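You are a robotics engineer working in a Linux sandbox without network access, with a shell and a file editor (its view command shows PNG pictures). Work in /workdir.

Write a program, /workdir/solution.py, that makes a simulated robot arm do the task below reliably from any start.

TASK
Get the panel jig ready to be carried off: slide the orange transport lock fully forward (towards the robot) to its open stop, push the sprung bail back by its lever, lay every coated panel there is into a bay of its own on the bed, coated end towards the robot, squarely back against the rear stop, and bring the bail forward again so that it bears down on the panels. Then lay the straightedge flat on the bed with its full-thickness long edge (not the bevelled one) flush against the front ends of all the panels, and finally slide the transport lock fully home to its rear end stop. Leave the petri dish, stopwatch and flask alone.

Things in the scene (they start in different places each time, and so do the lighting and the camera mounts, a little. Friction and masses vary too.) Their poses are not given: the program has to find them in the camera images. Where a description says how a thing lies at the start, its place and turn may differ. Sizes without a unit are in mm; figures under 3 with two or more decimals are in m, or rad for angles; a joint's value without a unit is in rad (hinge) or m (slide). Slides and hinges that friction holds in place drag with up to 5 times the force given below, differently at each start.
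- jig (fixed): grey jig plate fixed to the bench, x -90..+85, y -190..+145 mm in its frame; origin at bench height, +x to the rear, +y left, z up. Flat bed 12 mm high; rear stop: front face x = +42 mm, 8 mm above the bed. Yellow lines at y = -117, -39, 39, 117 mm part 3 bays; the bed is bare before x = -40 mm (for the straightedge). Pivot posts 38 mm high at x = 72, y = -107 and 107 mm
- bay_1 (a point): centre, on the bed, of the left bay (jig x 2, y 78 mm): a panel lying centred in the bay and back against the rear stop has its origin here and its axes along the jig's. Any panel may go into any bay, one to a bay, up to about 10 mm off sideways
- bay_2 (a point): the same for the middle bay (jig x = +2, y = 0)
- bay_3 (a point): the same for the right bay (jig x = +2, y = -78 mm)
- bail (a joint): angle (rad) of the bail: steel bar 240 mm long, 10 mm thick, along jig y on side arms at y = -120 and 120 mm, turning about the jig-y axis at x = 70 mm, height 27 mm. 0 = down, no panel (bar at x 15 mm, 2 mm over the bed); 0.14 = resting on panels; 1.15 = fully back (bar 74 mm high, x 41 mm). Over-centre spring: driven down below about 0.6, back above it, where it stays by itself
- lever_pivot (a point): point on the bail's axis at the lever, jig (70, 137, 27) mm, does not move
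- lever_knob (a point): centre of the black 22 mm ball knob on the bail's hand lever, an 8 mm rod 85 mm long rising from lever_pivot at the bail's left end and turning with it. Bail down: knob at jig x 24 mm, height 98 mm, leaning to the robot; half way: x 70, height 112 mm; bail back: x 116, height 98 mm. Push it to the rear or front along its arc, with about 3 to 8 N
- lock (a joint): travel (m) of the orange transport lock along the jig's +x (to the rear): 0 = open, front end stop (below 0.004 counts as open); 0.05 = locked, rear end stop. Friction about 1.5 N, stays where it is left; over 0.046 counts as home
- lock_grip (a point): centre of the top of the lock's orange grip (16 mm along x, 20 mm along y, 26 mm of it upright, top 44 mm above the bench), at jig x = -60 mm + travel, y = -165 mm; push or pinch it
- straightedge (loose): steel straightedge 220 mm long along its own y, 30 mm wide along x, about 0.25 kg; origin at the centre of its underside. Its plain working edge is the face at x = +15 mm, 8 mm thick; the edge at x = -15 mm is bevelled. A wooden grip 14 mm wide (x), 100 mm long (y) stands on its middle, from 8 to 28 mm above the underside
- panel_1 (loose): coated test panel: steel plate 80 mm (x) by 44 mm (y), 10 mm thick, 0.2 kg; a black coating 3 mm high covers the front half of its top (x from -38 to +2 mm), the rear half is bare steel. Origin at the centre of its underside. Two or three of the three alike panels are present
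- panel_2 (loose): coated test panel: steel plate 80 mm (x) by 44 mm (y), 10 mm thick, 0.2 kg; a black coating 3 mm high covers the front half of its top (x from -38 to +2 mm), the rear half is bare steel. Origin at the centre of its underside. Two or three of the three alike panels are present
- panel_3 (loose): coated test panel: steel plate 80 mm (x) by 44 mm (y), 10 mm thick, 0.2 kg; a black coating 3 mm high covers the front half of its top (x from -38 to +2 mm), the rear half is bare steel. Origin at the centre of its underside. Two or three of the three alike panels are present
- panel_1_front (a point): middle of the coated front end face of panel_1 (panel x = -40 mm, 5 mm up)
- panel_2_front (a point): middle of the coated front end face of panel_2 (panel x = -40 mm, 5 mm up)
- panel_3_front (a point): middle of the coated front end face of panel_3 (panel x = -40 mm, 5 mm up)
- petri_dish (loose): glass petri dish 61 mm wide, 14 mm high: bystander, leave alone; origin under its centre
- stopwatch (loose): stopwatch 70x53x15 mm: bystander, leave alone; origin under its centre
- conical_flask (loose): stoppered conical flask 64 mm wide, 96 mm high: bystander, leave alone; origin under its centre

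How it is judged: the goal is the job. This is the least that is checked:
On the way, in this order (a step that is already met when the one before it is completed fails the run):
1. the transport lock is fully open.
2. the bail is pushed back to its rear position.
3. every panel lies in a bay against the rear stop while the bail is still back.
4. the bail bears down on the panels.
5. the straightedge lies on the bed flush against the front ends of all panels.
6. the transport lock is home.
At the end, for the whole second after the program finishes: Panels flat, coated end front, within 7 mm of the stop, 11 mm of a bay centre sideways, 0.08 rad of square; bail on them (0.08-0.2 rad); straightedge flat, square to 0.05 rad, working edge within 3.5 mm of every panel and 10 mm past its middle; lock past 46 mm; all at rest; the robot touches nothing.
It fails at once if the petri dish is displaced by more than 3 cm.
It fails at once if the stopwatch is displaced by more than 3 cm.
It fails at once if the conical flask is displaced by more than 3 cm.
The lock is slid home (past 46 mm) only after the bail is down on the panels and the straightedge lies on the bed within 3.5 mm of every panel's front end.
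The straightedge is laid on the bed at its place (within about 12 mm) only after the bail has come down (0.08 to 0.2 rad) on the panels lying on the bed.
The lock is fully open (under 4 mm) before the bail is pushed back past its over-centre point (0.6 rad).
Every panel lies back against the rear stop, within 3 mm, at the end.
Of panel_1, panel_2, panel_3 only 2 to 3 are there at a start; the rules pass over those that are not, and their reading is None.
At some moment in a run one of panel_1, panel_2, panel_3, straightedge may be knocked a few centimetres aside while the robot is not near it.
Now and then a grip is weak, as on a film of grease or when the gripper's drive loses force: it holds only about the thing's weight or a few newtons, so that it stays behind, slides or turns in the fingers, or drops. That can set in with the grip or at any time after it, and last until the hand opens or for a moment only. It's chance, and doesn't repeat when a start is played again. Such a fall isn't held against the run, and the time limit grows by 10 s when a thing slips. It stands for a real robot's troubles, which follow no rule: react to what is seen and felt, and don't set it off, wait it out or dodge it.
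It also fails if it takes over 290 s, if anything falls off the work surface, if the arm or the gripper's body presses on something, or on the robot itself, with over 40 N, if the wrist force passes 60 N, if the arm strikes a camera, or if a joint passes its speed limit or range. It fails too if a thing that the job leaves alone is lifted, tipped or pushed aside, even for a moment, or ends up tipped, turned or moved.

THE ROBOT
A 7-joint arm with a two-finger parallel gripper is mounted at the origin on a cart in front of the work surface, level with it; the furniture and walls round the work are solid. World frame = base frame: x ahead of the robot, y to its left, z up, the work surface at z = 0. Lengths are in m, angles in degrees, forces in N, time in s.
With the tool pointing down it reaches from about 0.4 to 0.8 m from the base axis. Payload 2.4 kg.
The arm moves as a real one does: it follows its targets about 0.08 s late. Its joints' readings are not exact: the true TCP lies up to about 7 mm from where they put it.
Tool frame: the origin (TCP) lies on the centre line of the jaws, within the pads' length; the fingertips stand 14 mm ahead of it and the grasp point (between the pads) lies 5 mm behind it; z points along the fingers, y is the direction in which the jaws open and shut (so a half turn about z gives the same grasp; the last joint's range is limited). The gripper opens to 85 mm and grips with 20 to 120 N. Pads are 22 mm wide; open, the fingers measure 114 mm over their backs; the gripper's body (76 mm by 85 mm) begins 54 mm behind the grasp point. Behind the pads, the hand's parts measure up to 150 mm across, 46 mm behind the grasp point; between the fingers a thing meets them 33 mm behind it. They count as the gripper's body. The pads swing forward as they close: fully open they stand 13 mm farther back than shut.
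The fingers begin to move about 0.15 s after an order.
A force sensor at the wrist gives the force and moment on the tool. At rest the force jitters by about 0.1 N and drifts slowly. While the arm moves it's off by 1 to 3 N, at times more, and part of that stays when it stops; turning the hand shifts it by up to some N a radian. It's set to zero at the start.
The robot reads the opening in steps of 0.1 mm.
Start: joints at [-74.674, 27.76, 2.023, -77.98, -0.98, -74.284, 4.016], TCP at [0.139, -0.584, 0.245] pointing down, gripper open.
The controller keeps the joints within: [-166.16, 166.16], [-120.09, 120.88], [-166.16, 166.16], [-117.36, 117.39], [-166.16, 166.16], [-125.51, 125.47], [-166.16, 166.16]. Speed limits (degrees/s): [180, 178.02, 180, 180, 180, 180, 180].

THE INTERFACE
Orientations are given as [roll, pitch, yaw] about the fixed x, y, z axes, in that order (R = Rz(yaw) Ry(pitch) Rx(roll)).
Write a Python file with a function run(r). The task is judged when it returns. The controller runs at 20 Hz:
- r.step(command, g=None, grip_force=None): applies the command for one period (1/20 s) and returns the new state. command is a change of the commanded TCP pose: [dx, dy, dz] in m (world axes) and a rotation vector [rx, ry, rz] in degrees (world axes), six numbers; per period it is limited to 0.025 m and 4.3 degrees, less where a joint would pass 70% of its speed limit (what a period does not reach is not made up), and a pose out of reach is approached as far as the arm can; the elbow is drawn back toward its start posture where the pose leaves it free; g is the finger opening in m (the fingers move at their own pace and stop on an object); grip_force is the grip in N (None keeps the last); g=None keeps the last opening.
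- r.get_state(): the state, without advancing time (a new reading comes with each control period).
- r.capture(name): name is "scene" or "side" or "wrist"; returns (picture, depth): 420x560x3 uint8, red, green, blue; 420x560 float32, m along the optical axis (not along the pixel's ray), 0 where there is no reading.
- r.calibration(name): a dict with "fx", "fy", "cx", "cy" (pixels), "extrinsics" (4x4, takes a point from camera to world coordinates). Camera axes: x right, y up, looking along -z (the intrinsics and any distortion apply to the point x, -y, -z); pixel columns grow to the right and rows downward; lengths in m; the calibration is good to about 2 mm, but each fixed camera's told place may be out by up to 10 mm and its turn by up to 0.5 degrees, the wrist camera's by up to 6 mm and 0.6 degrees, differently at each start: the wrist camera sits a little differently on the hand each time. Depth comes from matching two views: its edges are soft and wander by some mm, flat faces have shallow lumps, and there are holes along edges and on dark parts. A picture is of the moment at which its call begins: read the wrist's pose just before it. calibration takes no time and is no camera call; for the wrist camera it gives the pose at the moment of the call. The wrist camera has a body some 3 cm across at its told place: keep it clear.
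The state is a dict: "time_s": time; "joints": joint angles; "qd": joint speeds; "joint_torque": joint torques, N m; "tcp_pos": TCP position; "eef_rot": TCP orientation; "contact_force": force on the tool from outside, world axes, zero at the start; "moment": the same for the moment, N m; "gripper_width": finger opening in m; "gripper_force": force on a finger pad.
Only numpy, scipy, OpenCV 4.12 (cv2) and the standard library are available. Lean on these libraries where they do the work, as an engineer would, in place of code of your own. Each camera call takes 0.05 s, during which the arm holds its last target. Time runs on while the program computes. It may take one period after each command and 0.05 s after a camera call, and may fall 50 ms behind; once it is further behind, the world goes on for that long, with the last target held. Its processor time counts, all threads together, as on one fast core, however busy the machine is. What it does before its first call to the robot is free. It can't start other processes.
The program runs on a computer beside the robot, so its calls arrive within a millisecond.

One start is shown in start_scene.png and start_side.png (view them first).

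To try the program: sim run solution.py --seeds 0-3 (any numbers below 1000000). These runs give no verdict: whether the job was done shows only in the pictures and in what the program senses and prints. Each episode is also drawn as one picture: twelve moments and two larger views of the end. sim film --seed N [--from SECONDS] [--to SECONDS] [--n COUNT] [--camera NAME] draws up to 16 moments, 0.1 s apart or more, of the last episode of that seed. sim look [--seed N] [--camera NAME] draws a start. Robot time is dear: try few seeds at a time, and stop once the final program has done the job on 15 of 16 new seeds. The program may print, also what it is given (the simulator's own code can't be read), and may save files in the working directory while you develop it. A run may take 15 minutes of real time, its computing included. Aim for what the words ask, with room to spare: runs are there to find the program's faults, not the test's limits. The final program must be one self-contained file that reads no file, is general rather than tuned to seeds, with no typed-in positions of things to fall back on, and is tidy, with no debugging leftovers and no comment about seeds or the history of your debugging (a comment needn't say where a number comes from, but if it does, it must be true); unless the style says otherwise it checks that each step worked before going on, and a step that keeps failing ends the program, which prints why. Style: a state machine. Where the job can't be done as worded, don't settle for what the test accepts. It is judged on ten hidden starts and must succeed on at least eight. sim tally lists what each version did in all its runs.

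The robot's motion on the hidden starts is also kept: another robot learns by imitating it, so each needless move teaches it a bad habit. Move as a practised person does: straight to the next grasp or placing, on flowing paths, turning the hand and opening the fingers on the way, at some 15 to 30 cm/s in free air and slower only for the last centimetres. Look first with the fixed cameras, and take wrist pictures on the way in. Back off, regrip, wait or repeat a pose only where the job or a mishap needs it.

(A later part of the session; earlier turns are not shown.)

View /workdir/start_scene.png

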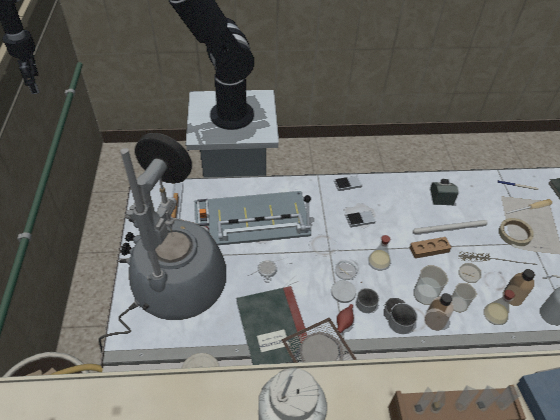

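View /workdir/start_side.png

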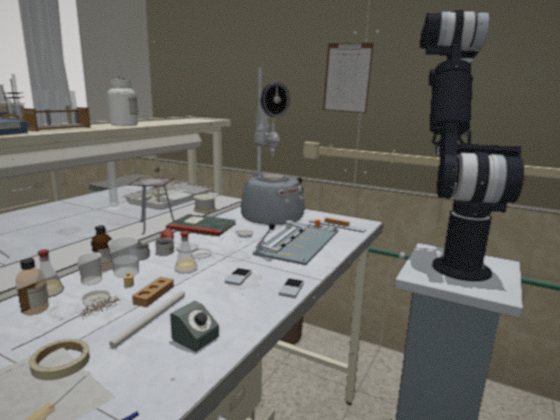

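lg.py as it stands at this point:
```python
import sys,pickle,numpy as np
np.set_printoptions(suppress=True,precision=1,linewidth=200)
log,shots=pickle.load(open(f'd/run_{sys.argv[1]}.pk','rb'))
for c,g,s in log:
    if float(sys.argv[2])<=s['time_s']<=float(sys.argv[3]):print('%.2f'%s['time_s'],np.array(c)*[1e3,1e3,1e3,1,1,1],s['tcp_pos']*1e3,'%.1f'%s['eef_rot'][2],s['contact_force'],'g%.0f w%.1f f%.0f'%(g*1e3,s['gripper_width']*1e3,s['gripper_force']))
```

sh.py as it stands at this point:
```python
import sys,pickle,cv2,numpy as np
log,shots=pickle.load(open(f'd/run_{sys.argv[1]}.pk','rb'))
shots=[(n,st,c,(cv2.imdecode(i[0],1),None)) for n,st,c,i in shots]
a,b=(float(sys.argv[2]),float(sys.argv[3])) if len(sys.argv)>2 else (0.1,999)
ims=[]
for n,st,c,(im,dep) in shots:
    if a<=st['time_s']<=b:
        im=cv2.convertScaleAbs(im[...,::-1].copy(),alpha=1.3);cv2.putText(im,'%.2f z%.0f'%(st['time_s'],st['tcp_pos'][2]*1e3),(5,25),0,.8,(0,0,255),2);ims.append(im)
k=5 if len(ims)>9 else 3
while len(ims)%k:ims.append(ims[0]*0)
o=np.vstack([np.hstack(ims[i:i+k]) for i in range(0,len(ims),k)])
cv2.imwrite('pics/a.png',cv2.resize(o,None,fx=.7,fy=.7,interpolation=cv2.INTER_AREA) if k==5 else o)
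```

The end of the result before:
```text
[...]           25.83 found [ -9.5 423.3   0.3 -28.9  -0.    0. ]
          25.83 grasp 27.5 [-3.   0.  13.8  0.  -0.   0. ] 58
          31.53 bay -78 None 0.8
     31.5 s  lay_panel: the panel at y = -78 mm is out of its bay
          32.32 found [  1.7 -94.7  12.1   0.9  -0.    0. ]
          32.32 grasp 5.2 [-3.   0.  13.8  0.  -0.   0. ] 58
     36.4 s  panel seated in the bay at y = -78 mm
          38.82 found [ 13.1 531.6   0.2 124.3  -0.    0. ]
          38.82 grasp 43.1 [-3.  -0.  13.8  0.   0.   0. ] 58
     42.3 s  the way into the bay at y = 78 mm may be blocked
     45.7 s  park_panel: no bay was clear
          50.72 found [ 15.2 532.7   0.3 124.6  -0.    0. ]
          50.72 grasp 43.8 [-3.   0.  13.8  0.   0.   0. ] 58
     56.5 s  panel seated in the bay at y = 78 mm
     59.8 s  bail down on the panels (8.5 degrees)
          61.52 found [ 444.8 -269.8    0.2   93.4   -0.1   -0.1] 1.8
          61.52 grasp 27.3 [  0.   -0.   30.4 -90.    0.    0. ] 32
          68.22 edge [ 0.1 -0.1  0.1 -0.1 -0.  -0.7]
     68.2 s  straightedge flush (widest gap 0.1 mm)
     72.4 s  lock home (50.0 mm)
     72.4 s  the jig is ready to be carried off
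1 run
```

```bash
cd /workdir && grep -A8 "33.73 grasp" o2.txt; python3 lg.py 59417 35 41 | awk 'NR%6==1' | cut -c1-150; python3 sh.py 59417 35.3 42
```

View /workdir/pics/a.png

```text
          33.73 grasp 31.5 [ -0.   20.   30.4 -90.    0.    0. ] 32
          34.73 watch 85 85
          34.73 watch 100 100
          35.13 closed [ 19.8   0.9 -30.6  90.1   0.    0.1] 12.2 [ 0.1  1.5 11.2]
          35.58 hold [-1.   0.  -0.2  0.1  0.1  0.1] 12.2 60.3
          37.28 hold [ 0.2  0.1 -4.6 -0.2  5.4 -0.6] 11.8 62.8
     41.0 s  lay_straightedge: the straightedge has slipped in the fingers
          41.73 found [426.5  31.   12.1   4.5   0.   -0.2] 0.7
          41.73 grasp 34.9 [  0.    0.   30.4 -90.   -0.    0. ] 32
35.03 [0. 0. 0. 0. 0. 0.] [ 512.9 -293.6   29.6] -0.5 [-0.7  1.1  5.1] g0 w12.2 f62
35.33 [ 0.   0.   4.3 -0.   0.   0. ] [ 511.9 -293.3   30.3] -0.6 [-0.8  0.1 -3.3] g0 w12.2 f60
35.68 [-2.2  3.   6.1  0.  -0.  -0.7] [ 512.2 -293.9   73.7] -1.0 [-1.   0.1 -3.2] g0 w12.2 f60
35.98 [-7.8 10.9  0.  -0.   0.  -2.3] [ 480.8 -250.3   90.1] -10.3 [-1.1 -0.4 -2.2] g0 w12.2 f60
36.28 [-4.  12.1 -0.3 -0.   0.  -2.9] [ 435.7 -183.2   90. ] -24.6 [-2.  -0.6 -2.9] g0 w12.2 f60
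36.58 [-0.1 13.4 -0.6 -0.   0.  -3.5] [ 426.4 -105.9   87.3] -44.1 [-0.9  0.6 -3.4] g0 w12.2 f60
36.88 [-0.1 13.4 -0.6 -0.   0.  -3.5] [426.5 -25.1  84.5] -65.1 [-1.1 -0.7 -2.5] g0 w11.8 f63
37.18 [ 0.   3.8 -2.3 -0.  -0.  -1. ] [424.8  46.1  78.5] -82.9 [-0.3  1.8 -2.1] g0 w11.8 f63
37.53 [ 0.   0.  -0.2  0.   0.   0. ] [424.6  51.1  76.1] -85.6 [-0.   0.  -2.7] g0 w11.8 f63
37.83 [ 0.   0.  -0.5  0.   0.   0. ] [425.5  50.1  74.2] -85.6 [-0.1 -0.1 -2.4] g0 w11.8 f63
38.13 [ 0.   0.  -0.5  0.   0.   0. ] [425.2  51.   70.5] -85.5 [-0.4 -0.1 -2.4] g0 w11.8 f63
38.43 [ 0.   0.  -0.5  0.   0.   0. ] [424.9  51.2  67.3] -85.5 [-0.1  0.1 -2.7] g0 w11.8 f63
38.73 [ 0.   0.  -0.5  0.   0.   0. ] [424.8  51.2  64.3] -85.5 [-0.   0.1 -2.5] g0 w11.8 f63
39.03 [ 0.   0.  -0.5  0.   0.   0. ] [424.8  51.2  61.3] -85.5 [-0.1 -0.  -2.3] g0 w11.8 f63
39.33 [ 0.   0.  -0.5  0.   0.   0. ] [424.8  51.2  58.2] -85.5 [ 0.3 -0.1 -2.6] g0 w11.8 f63
39.63 [ 0.   0.  -0.5  0.   0.   0. ] [424.9  51.2  55.3] -85.5 [ 0.1 -0.2 -1.5] g0 w11.8 f63
39.93 [ 0.   0.  -0.5  0.   0.   0. ] [425.   51.2  52.4] -85.5 [-0.2  0.3  0.9] g0 w11.8 f63
40.23 [ 0.   0.  -0.5  0.   0.   0. ] [425.1  51.2  49.4] -85.5 [-0.1  0.8  3.2] g0 w11.8 f63
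40.53 [ 0.   0.  -0.5  0.   0.   0. ] [425.   51.2  46.3] -85.5 [0.2 0.7 3.5] g0 w11.8 f64
40.83 [0. 0. 0. 0. 0. 0.] [424.9  51.1  44.6] -85.5 [-2.4  3.3 24.4] g24 w11.8 f66
```

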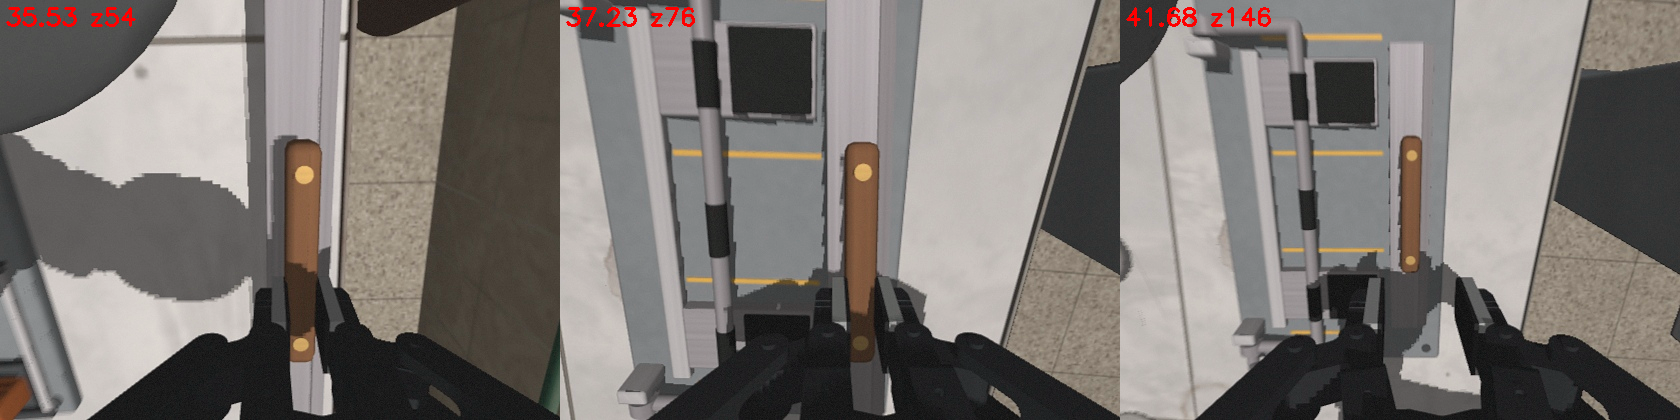

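```bash
cd /workdir && md5sum solution.py && sim run solution.py --seeds 300-307 > o.txt 2>&1; grep -vE "printed|drawn|lock open|bail back|bail down" o.txt | cut -c1-170 | sed 's/peaks (.*): //'
```

```text
1c08fce26044832292e3994157e868c2  solution.py
seed 300: ran (48.28 s, 0.17 s of it while the program computed)
  {'wrist_N': 16.36, 'joint_speed': 0.52}
      0.0 s  found the jig and 3 panels
     15.5 s  panel seated in the bay at y = -78 mm
     23.0 s  panel seated in the bay at y = 0 mm
     30.9 s  panel seated in the bay at y = 78 mm
     42.6 s  straightedge flush (widest gap -0.4 mm)
     46.9 s  lock home (50.2 mm)
     46.9 s  the jig is ready to be carried off
seed 301: ran (48.4 s, 0.1 s of it while the program computed)
  {'wrist_N': 13.53, 'joint_speed': 0.5}
      0.0 s  found the jig and 3 panels
     15.6 s  panel seated in the bay at y = -78 mm
     23.3 s  panel seated in the bay at y = 0 mm
     30.8 s  panel seated in the bay at y = 78 mm
     35.8 s  pick_straightedge: the straightedge is not seen lying whole and right way up
     42.8 s  straightedge flush (widest gap 0.1 mm)
     47.0 s  lock home (49.9 mm)
     47.0 s  the jig is ready to be carried off
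seed 302: ran (51.68 s, 0.23 s of it while the program computed)
  {'wrist_N': 10.94, 'joint_speed': 0.56}
      0.0 s  found the jig and 3 panels
     19.2 s  panel seated in the bay at y = -78 mm
     27.5 s  panel seated in the bay at y = 0 mm
     34.1 s  panel seated in the bay at y = 78 mm
     46.0 s  straightedge flush (widest gap 0.1 mm)
     50.3 s  lock home (50.2 mm)
     50.3 s  the jig is ready to be carried off
seed 303: ran (44.07 s, 0.37 s of it while the program computed)
  {'wrist_N': 18.53, 'joint_speed': 0.49}
      0.0 s  found the jig and 2 panels
     17.6 s  panel seated in the bay at y = -78 mm
     26.6 s  panel seated in the bay at y = 78 mm
     38.4 s  straightedge flush (widest gap -0.2 mm)
     42.7 s  lock home (50.1 mm)
     42.7 s  the jig is ready to be carried off
seed 304: ran (44.56 s, 0.36 s of it while the program computed)
  {'wrist_N': 14.86, 'joint_speed': 0.47}
      0.0 s  found the jig and 2 panels
     16.9 s  panel seated in the bay at y = -78 mm
     25.8 s  panel seated in the bay at y = 78 mm
     38.8 s  straightedge flush (widest gap 0.1 mm)
     43.2 s  lock home (50.4 mm)
     43.2 s  the jig is ready to be carried off
seed 305: ran (49.41 s, 0.21 s of it while the program computed)
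  {'wrist_N': 17.83, 'joint_speed': 0.51}
      0.0 s  found the jig and 2 panels
     16.4 s  panel seated in the bay at y = -78 mm
     26.2 s  panel seated in the bay at y = 78 mm
     32.7 s  pick_straightedge: something on the bed has moved
     43.5 s  straightedge flush (widest gap 0.2 mm)
     48.0 s  lock home (50.4 mm)
     48.0 s  the jig is ready to be carried off
seed 306: ran (40.36 s, 0.41 s of it while the program computed)
  {'wrist_N': 22.79, 'joint_speed': 0.67}
      0.0 s  found the jig and 2 panels
     16.0 s  panel seated in the bay at y = -78 mm
     23.1 s  panel seated in the bay at y = 78 mm
     34.5 s  straightedge flush (widest gap -0.1 mm)
     39.0 s  lock home (50.1 mm)
     39.0 s  the jig is ready to be carried off
seed 307: ran (51.17 s, 0.22 s of it while the program computed)
  {'wrist_N': 18.57, 'joint_speed': 0.54}
      0.0 s  found the jig and 3 panels
     16.1 s  panel seated in the bay at y = -78 mm
     19.8 s  lay_panel: the panel slipped out of the fingers
     26.6 s  panel seated in the bay at y = 0 mm
     34.0 s  panel seated in the bay at y = 78 mm
     45.5 s  straightedge flush (widest gap -0.2 mm)
     49.8 s  lock home (50.3 mm)
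     49.8 s  the jig is ready to be carried off
8 run
```

```bash
cd /workdir && sim run solution.py --seeds 308-315 > o3.txt 2>&1; grep -vE "printed|drawn|lock open|bail back|bail down" o3.txt | cut -c1-170 | sed 's/peaks (.*): //'; python3 - <<'EOF'
import cv2,glob,numpy as np
ims=[];st=[]
for s in range(300,316):
    f=sorted(glob.glob(f'/workdir/pics/film_*_{s}.png'))[-1];im=cv2.imread(f)
    e=cv2.resize(im[675+100:675+440,130:470],None,fx=1.2,fy=1.2,interpolation=cv2.INTER_CUBIC)
    cv2.putText(e,str(s),(5,25),0,.8,(0,0,255),2);ims.append(e)
    a=np.hstack([im[75:165,80:270],im[450+75:450+165,900+80:900+270]]);a=cv2.resize(a,None,fx=2.4,fy=2.4,interpolation=cv2.INTER_CUBIC)
    cv2.putText(a,str(s),(5,25),0,.8,(0,0,255),2);st.append(a)
cv2.imwrite('/workdir/pics/ends.png',np.vstack([np.hstack(ims[i:i+4]) for i in range(0,16,4)]))
cv2.imwrite('/workdir/pics/startend.png',np.vstack([np.hstack(st[i:i+2]) for i in range(0,16,2)]))
EOF
sim film --seed 305 --from 31 --to 36 --n 8 --camera wrist;  cp pics/$(ls -t pics | head -1) pics/a305.png
```

View /workdir/pics/ends.png

View /workdir/pics/startend.png

View /workdir/pics/a305.png

```text
seed 308: ran (49.16 s, 0.41 s of it while the program computed)
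  {'wrist_N': 16.28, 'joint_speed': 0.5}
      0.0 s  found the jig and 2 panels
     20.1 s  panel seated in the bay at y = -78 mm
     24.1 s  lay_panel: the panel slipped out of the fingers
     31.4 s  panel seated in the bay at y = 78 mm
     43.3 s  straightedge flush (widest gap -0.4 mm)
     47.8 s  lock home (50.4 mm)
     47.8 s  the jig is ready to be carried off
seed 309: ran (76.06 s, 0.81 s of it while the program computed)
  {'wrist_N': 18.58, 'joint_speed': 0.63}
      0.0 s  found the jig and 2 panels
     16.4 s  panel seated in the bay at y = -78 mm
     23.9 s  panel seated in the bay at y = 78 mm
     31.1 s  lay_straightedge: the straightedge slipped out of the fingers
     38.2 s  straightedge flush (widest gap 0.7 mm)
     39.9 s  close_lock: something on the bed has moved
     41.6 s  inspect_bed: the panel at y = 78 mm is out of its bay
     53.4 s  pick_panel: no panel is seen where one was expected
     58.8 s  panel seated in the bay at y = 78 mm
     70.5 s  straightedge flush (widest gap 1.0 mm)
     74.7 s  lock home (49.8 mm)
     74.7 s  the jig is ready to be carried off
seed 310: ran (40.98 s, 0.33 s of it while the program computed)
  {'wrist_N': 16.79, 'joint_speed': 0.55}
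      0.0 s  found the jig and 2 panels
     16.2 s  panel seated in the bay at y = -78 mm
     23.5 s  panel seated in the bay at y = 78 mm
     35.4 s  straightedge flush (widest gap 0.2 mm)
     39.6 s  lock home (50.4 mm)
     39.6 s  the jig is ready to be carried off
seed 311: ran (75.3 s, 0.45 s of it while the program computed)
  {'wrist_N': 17.78, 'joint_speed': 0.53}
      0.0 s  found the jig and 3 panels
     16.6 s  panel seated in the bay at y = -78 mm
     23.2 s  panel seated in the bay at y = 0 mm
     29.3 s  panel seated in the bay at y = 78 mm
     38.5 s  something on the bed has moved
     44.3 s  inspect_bed: the panel at y = 78 mm is out of its bay
     57.0 s  panel seated in the bay at y = 78 mm
     69.5 s  straightedge flush (widest gap -0.3 mm)
     73.9 s  lock home (49.9 mm)
     73.9 s  the jig is ready to be carried off
seed 312: ran (53.63 s, 0.78 s of it while the program computed)
  {'wrist_N': 17.06, 'joint_speed': 0.56}
      0.0 s  found the jig and 2 panels
     16.2 s  panel seated in the bay at y = -78 mm
     23.4 s  panel seated in the bay at y = 78 mm
     25.5 s  pick_panel: no panel is seen where one was expected
     27.8 s  lower_bail: the panel at y = 78 mm is out of its bay
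     34.0 s  panel seated in the bay at y = 78 mm
     41.0 s  lay_straightedge: the straightedge slipped out of the fingers
     48.0 s  straightedge flush (widest gap 0.4 mm)
     52.2 s  lock home (50.2 mm)
     52.2 s  the jig is ready to be carried off
seed 313: ran (43.45 s, 0.35 s of it while the program computed)
  {'wrist_N': 15.82, 'joint_speed': 0.53}
      0.0 s  found the jig and 2 panels
     16.1 s  panel seated in the bay at y = -78 mm
     19.5 s  lay_panel: the panel slipped out of the fingers
     25.8 s  panel seated in the bay at y = 78 mm
     37.5 s  straightedge flush (widest gap -0.2 mm)
     42.0 s  lock home (50.5 mm)
     42.0 s  the jig is ready to be carried off
seed 314: ran (48.13 s, 0.23 s of it while the program computed)
  {'wrist_N': 14.18, 'joint_speed': 0.55}
      0.0 s  found the jig and 3 panels
     16.5 s  panel seated in the bay at y = -78 mm
     23.4 s  panel seated in the bay at y = 0 mm
     30.4 s  panel seated in the bay at y = 78 mm
     42.4 s  straightedge flush (widest gap -0.1 mm)
     46.7 s  lock home (50.5 mm)
     46.7 s  the jig is ready to be carried off
seed 315: ran (51.91 s, 0.21 s of it while the program computed)
  {'wrist_N': 15.55, 'joint_speed': 0.55}
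      0.0 s  found the jig and 3 panels
     20.6 s  panel seated in the bay at y = -78 mm
     26.8 s  panel seated in the bay at y = 0 mm
     33.9 s  panel seated in the bay at y = 78 mm
     46.1 s  straightedge flush (widest gap 0.2 mm)
     50.5 s  lock home (50.5 mm)
     50.5 s  the jig is ready to be carried off
8 run
picture: /workdir/pics/part_10_305.png
```

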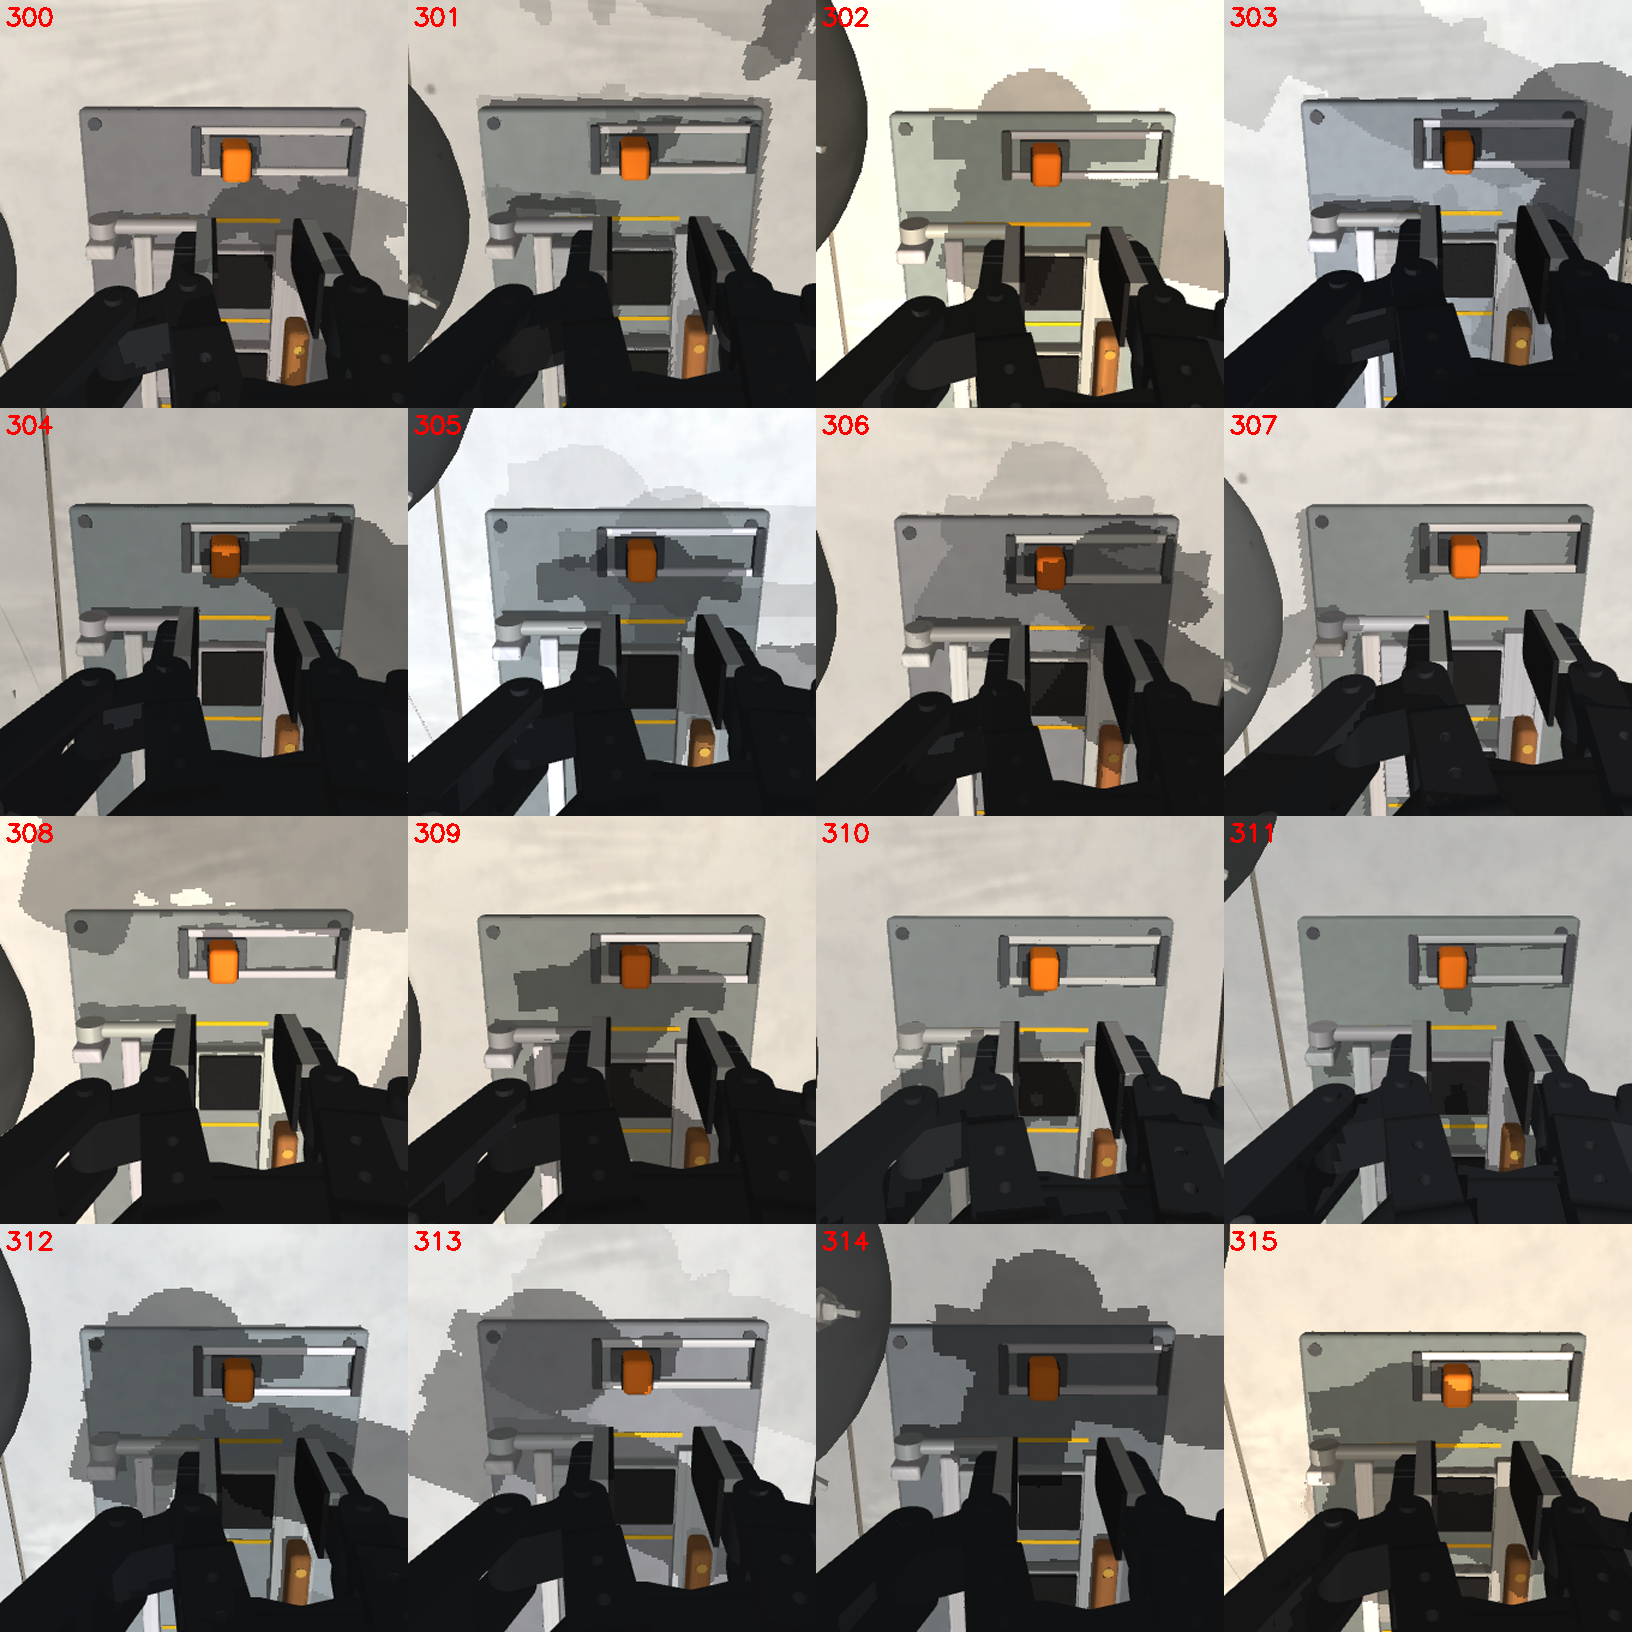

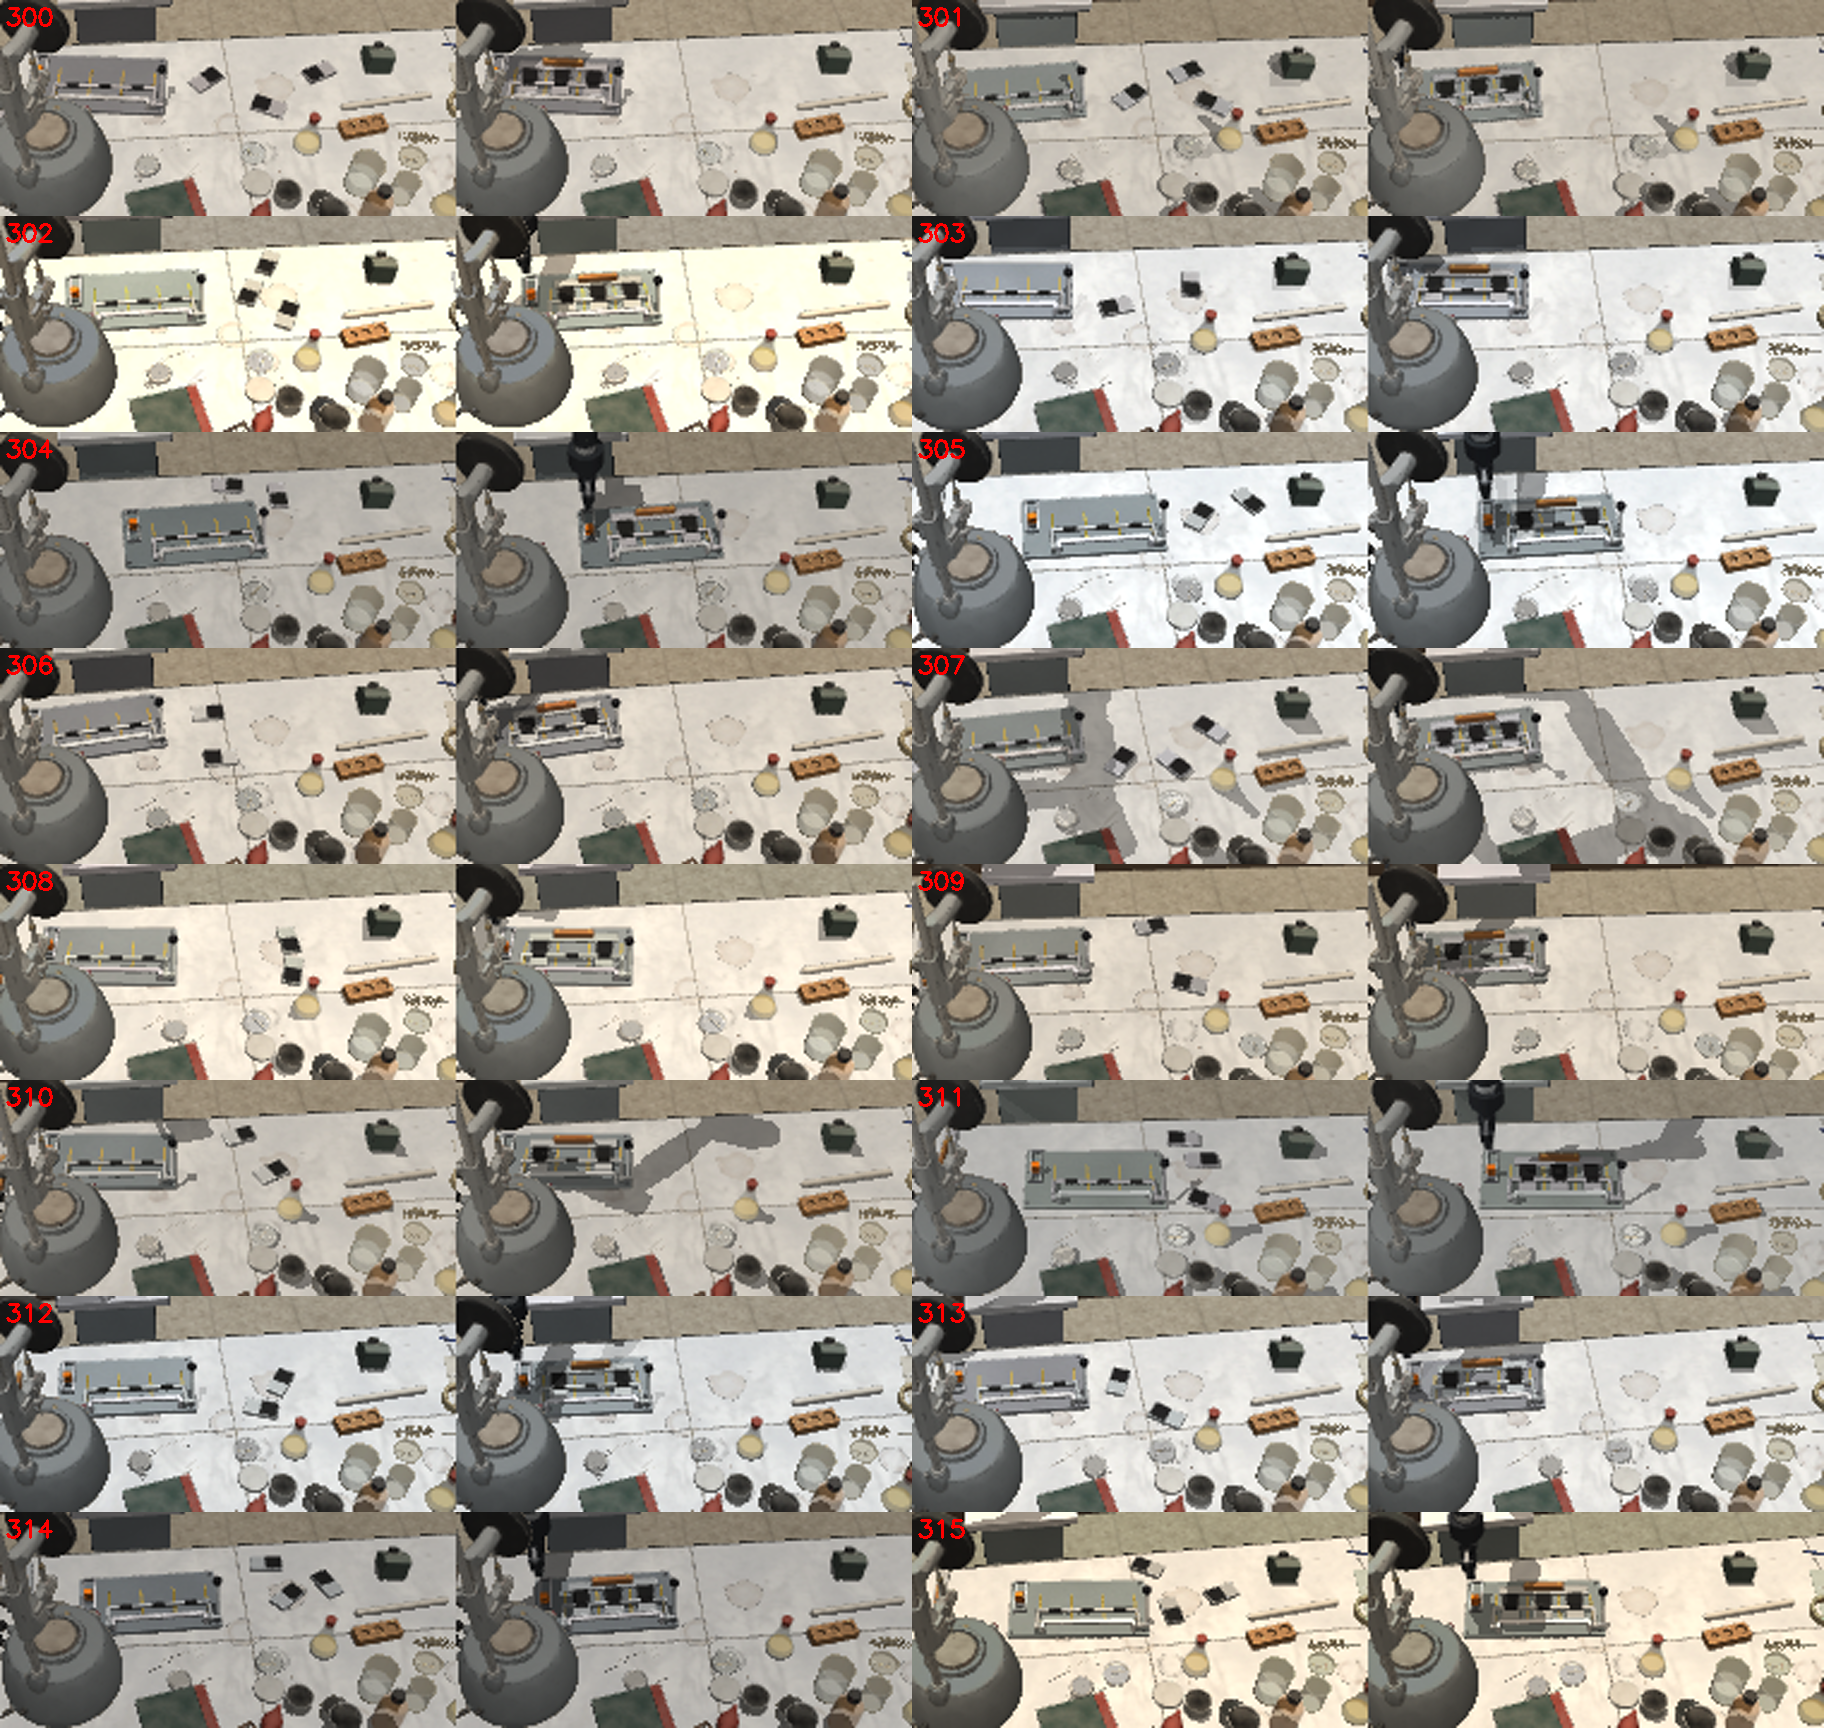

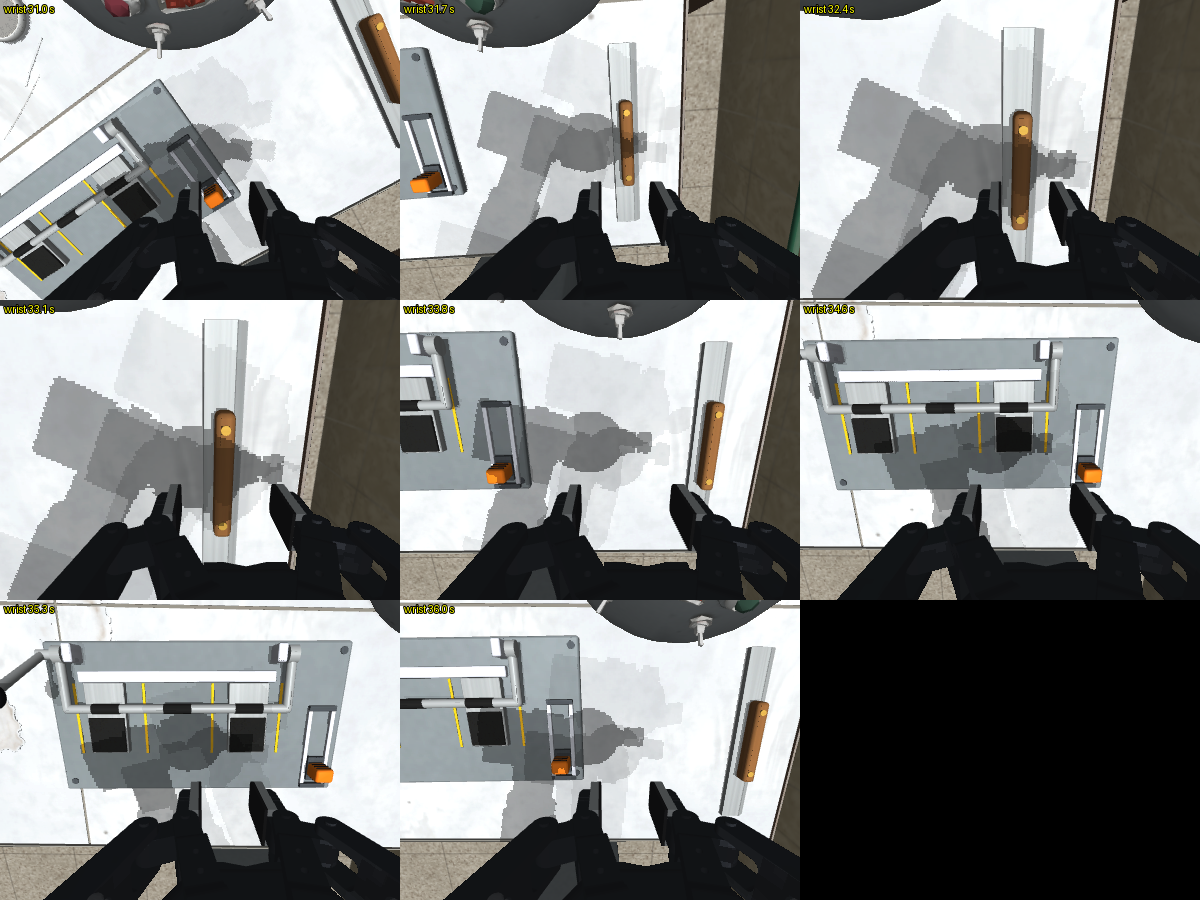

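```bash
cd /workdir && md5sum solution.py; python3 -m pyflakes solution.py; grep -nEi "TRACE|seed|open\(|pickle|debug" solution.py; grep -n "^import\|^from" solution.py; wc -l solution.py; sim tally | tail -12; cat o.txt o3.txt | grep -E "bail down|lock open" | sed 's/.* s  //' | sort | uniq -c
```

```text
1c08fce26044832292e3994157e868c2  solution.py
10:from collections import Counter, deque
11:from dataclasses import dataclass
13:import cv2
14:import numpy as np
15:from numpy.lib.stride_tricks import sliding_window_view
16:from scipy import ndimage, optimize, signal
17:from scipy.spatial.transform import Rotation
1508 solution.py
version 8, inj.py: 3 runs, on seeds 12,18-19; peak wrist force 62 N, highest fall 29 mm, largest shift of a thing to be left alone 0 mm
version 9, dev.py: 4 runs, on seeds 11-14; peak wrist force 18 N, highest fall 7 mm, largest shift of a thing to be left alone 0 mm
version 10, inj.py: 3 runs, on seeds 20-22; peak wrist force 24 N, highest fall 41 mm, largest shift of a thing to be left alone 0 mm
version 11, solution.py: 10 runs, on seeds 100-109; peak wrist force 44 N, highest fall 6 mm, largest shift of a thing to be left alone 0 mm
version 12, dev.py: 2 runs, on seeds 106,108; peak wrist force 16 N, highest fall 0 mm, largest shift of a thing to be left alone 0 mm
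version 13, sag.py: 1 runs, on seeds 107; peak wrist force 20 N, highest fall 0 mm, largest shift of a thing to be left alone 0 mm
version 14, sag.py: 1 runs, on seeds 107; peak wrist force 35 N, highest fall 0 mm, largest shift of a thing to be left alone 0 mm
version 15, solution.py: 16 runs, on seeds 200-215; peak wrist force 38 N, highest fall 2 mm, largest shift of a thing to be left alone 0 mm
version 16, dev.py: 2 runs, on seeds 208,212; peak wrist force 38 N, highest fall 2 mm, largest shift of a thing to be left alone 0 mm
version 17, dev.py: 2 runs, on seeds 208,212; peak wrist force 24 N, highest fall 0 mm, largest shift of a thing to be left alone 0 mm
version 18, park.py: 1 runs, on seeds 205; peak wrist force 19 N, highest fall 17 mm, largest shift of a thing to be left alone 0 mm
version 19, solution.py as it stands: 16 runs, on seeds 300-315; peak wrist force 23 N, highest fall 28 mm, largest shift of a thing to be left alone 0 mm
      2 bail down on the panels (8.0 degrees)
     16 bail down on the panels (8.5 degrees)
      1 lock open (-0.3 mm)
      1 lock open (-0.4 mm)
      1 lock open (0.1 mm)
      2 lock open (0.2 mm)
      1 lock open (0.3 mm)
      1 lock open (0.4 mm)
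      3 lock open (0.5 mm)
      1 lock open (0.6 mm)
      2 lock open (0.7 mm)
      1 lock open (0.8 mm)
      1 lock open (0.9 mm)
      1 lock open (1.0 mm)
```

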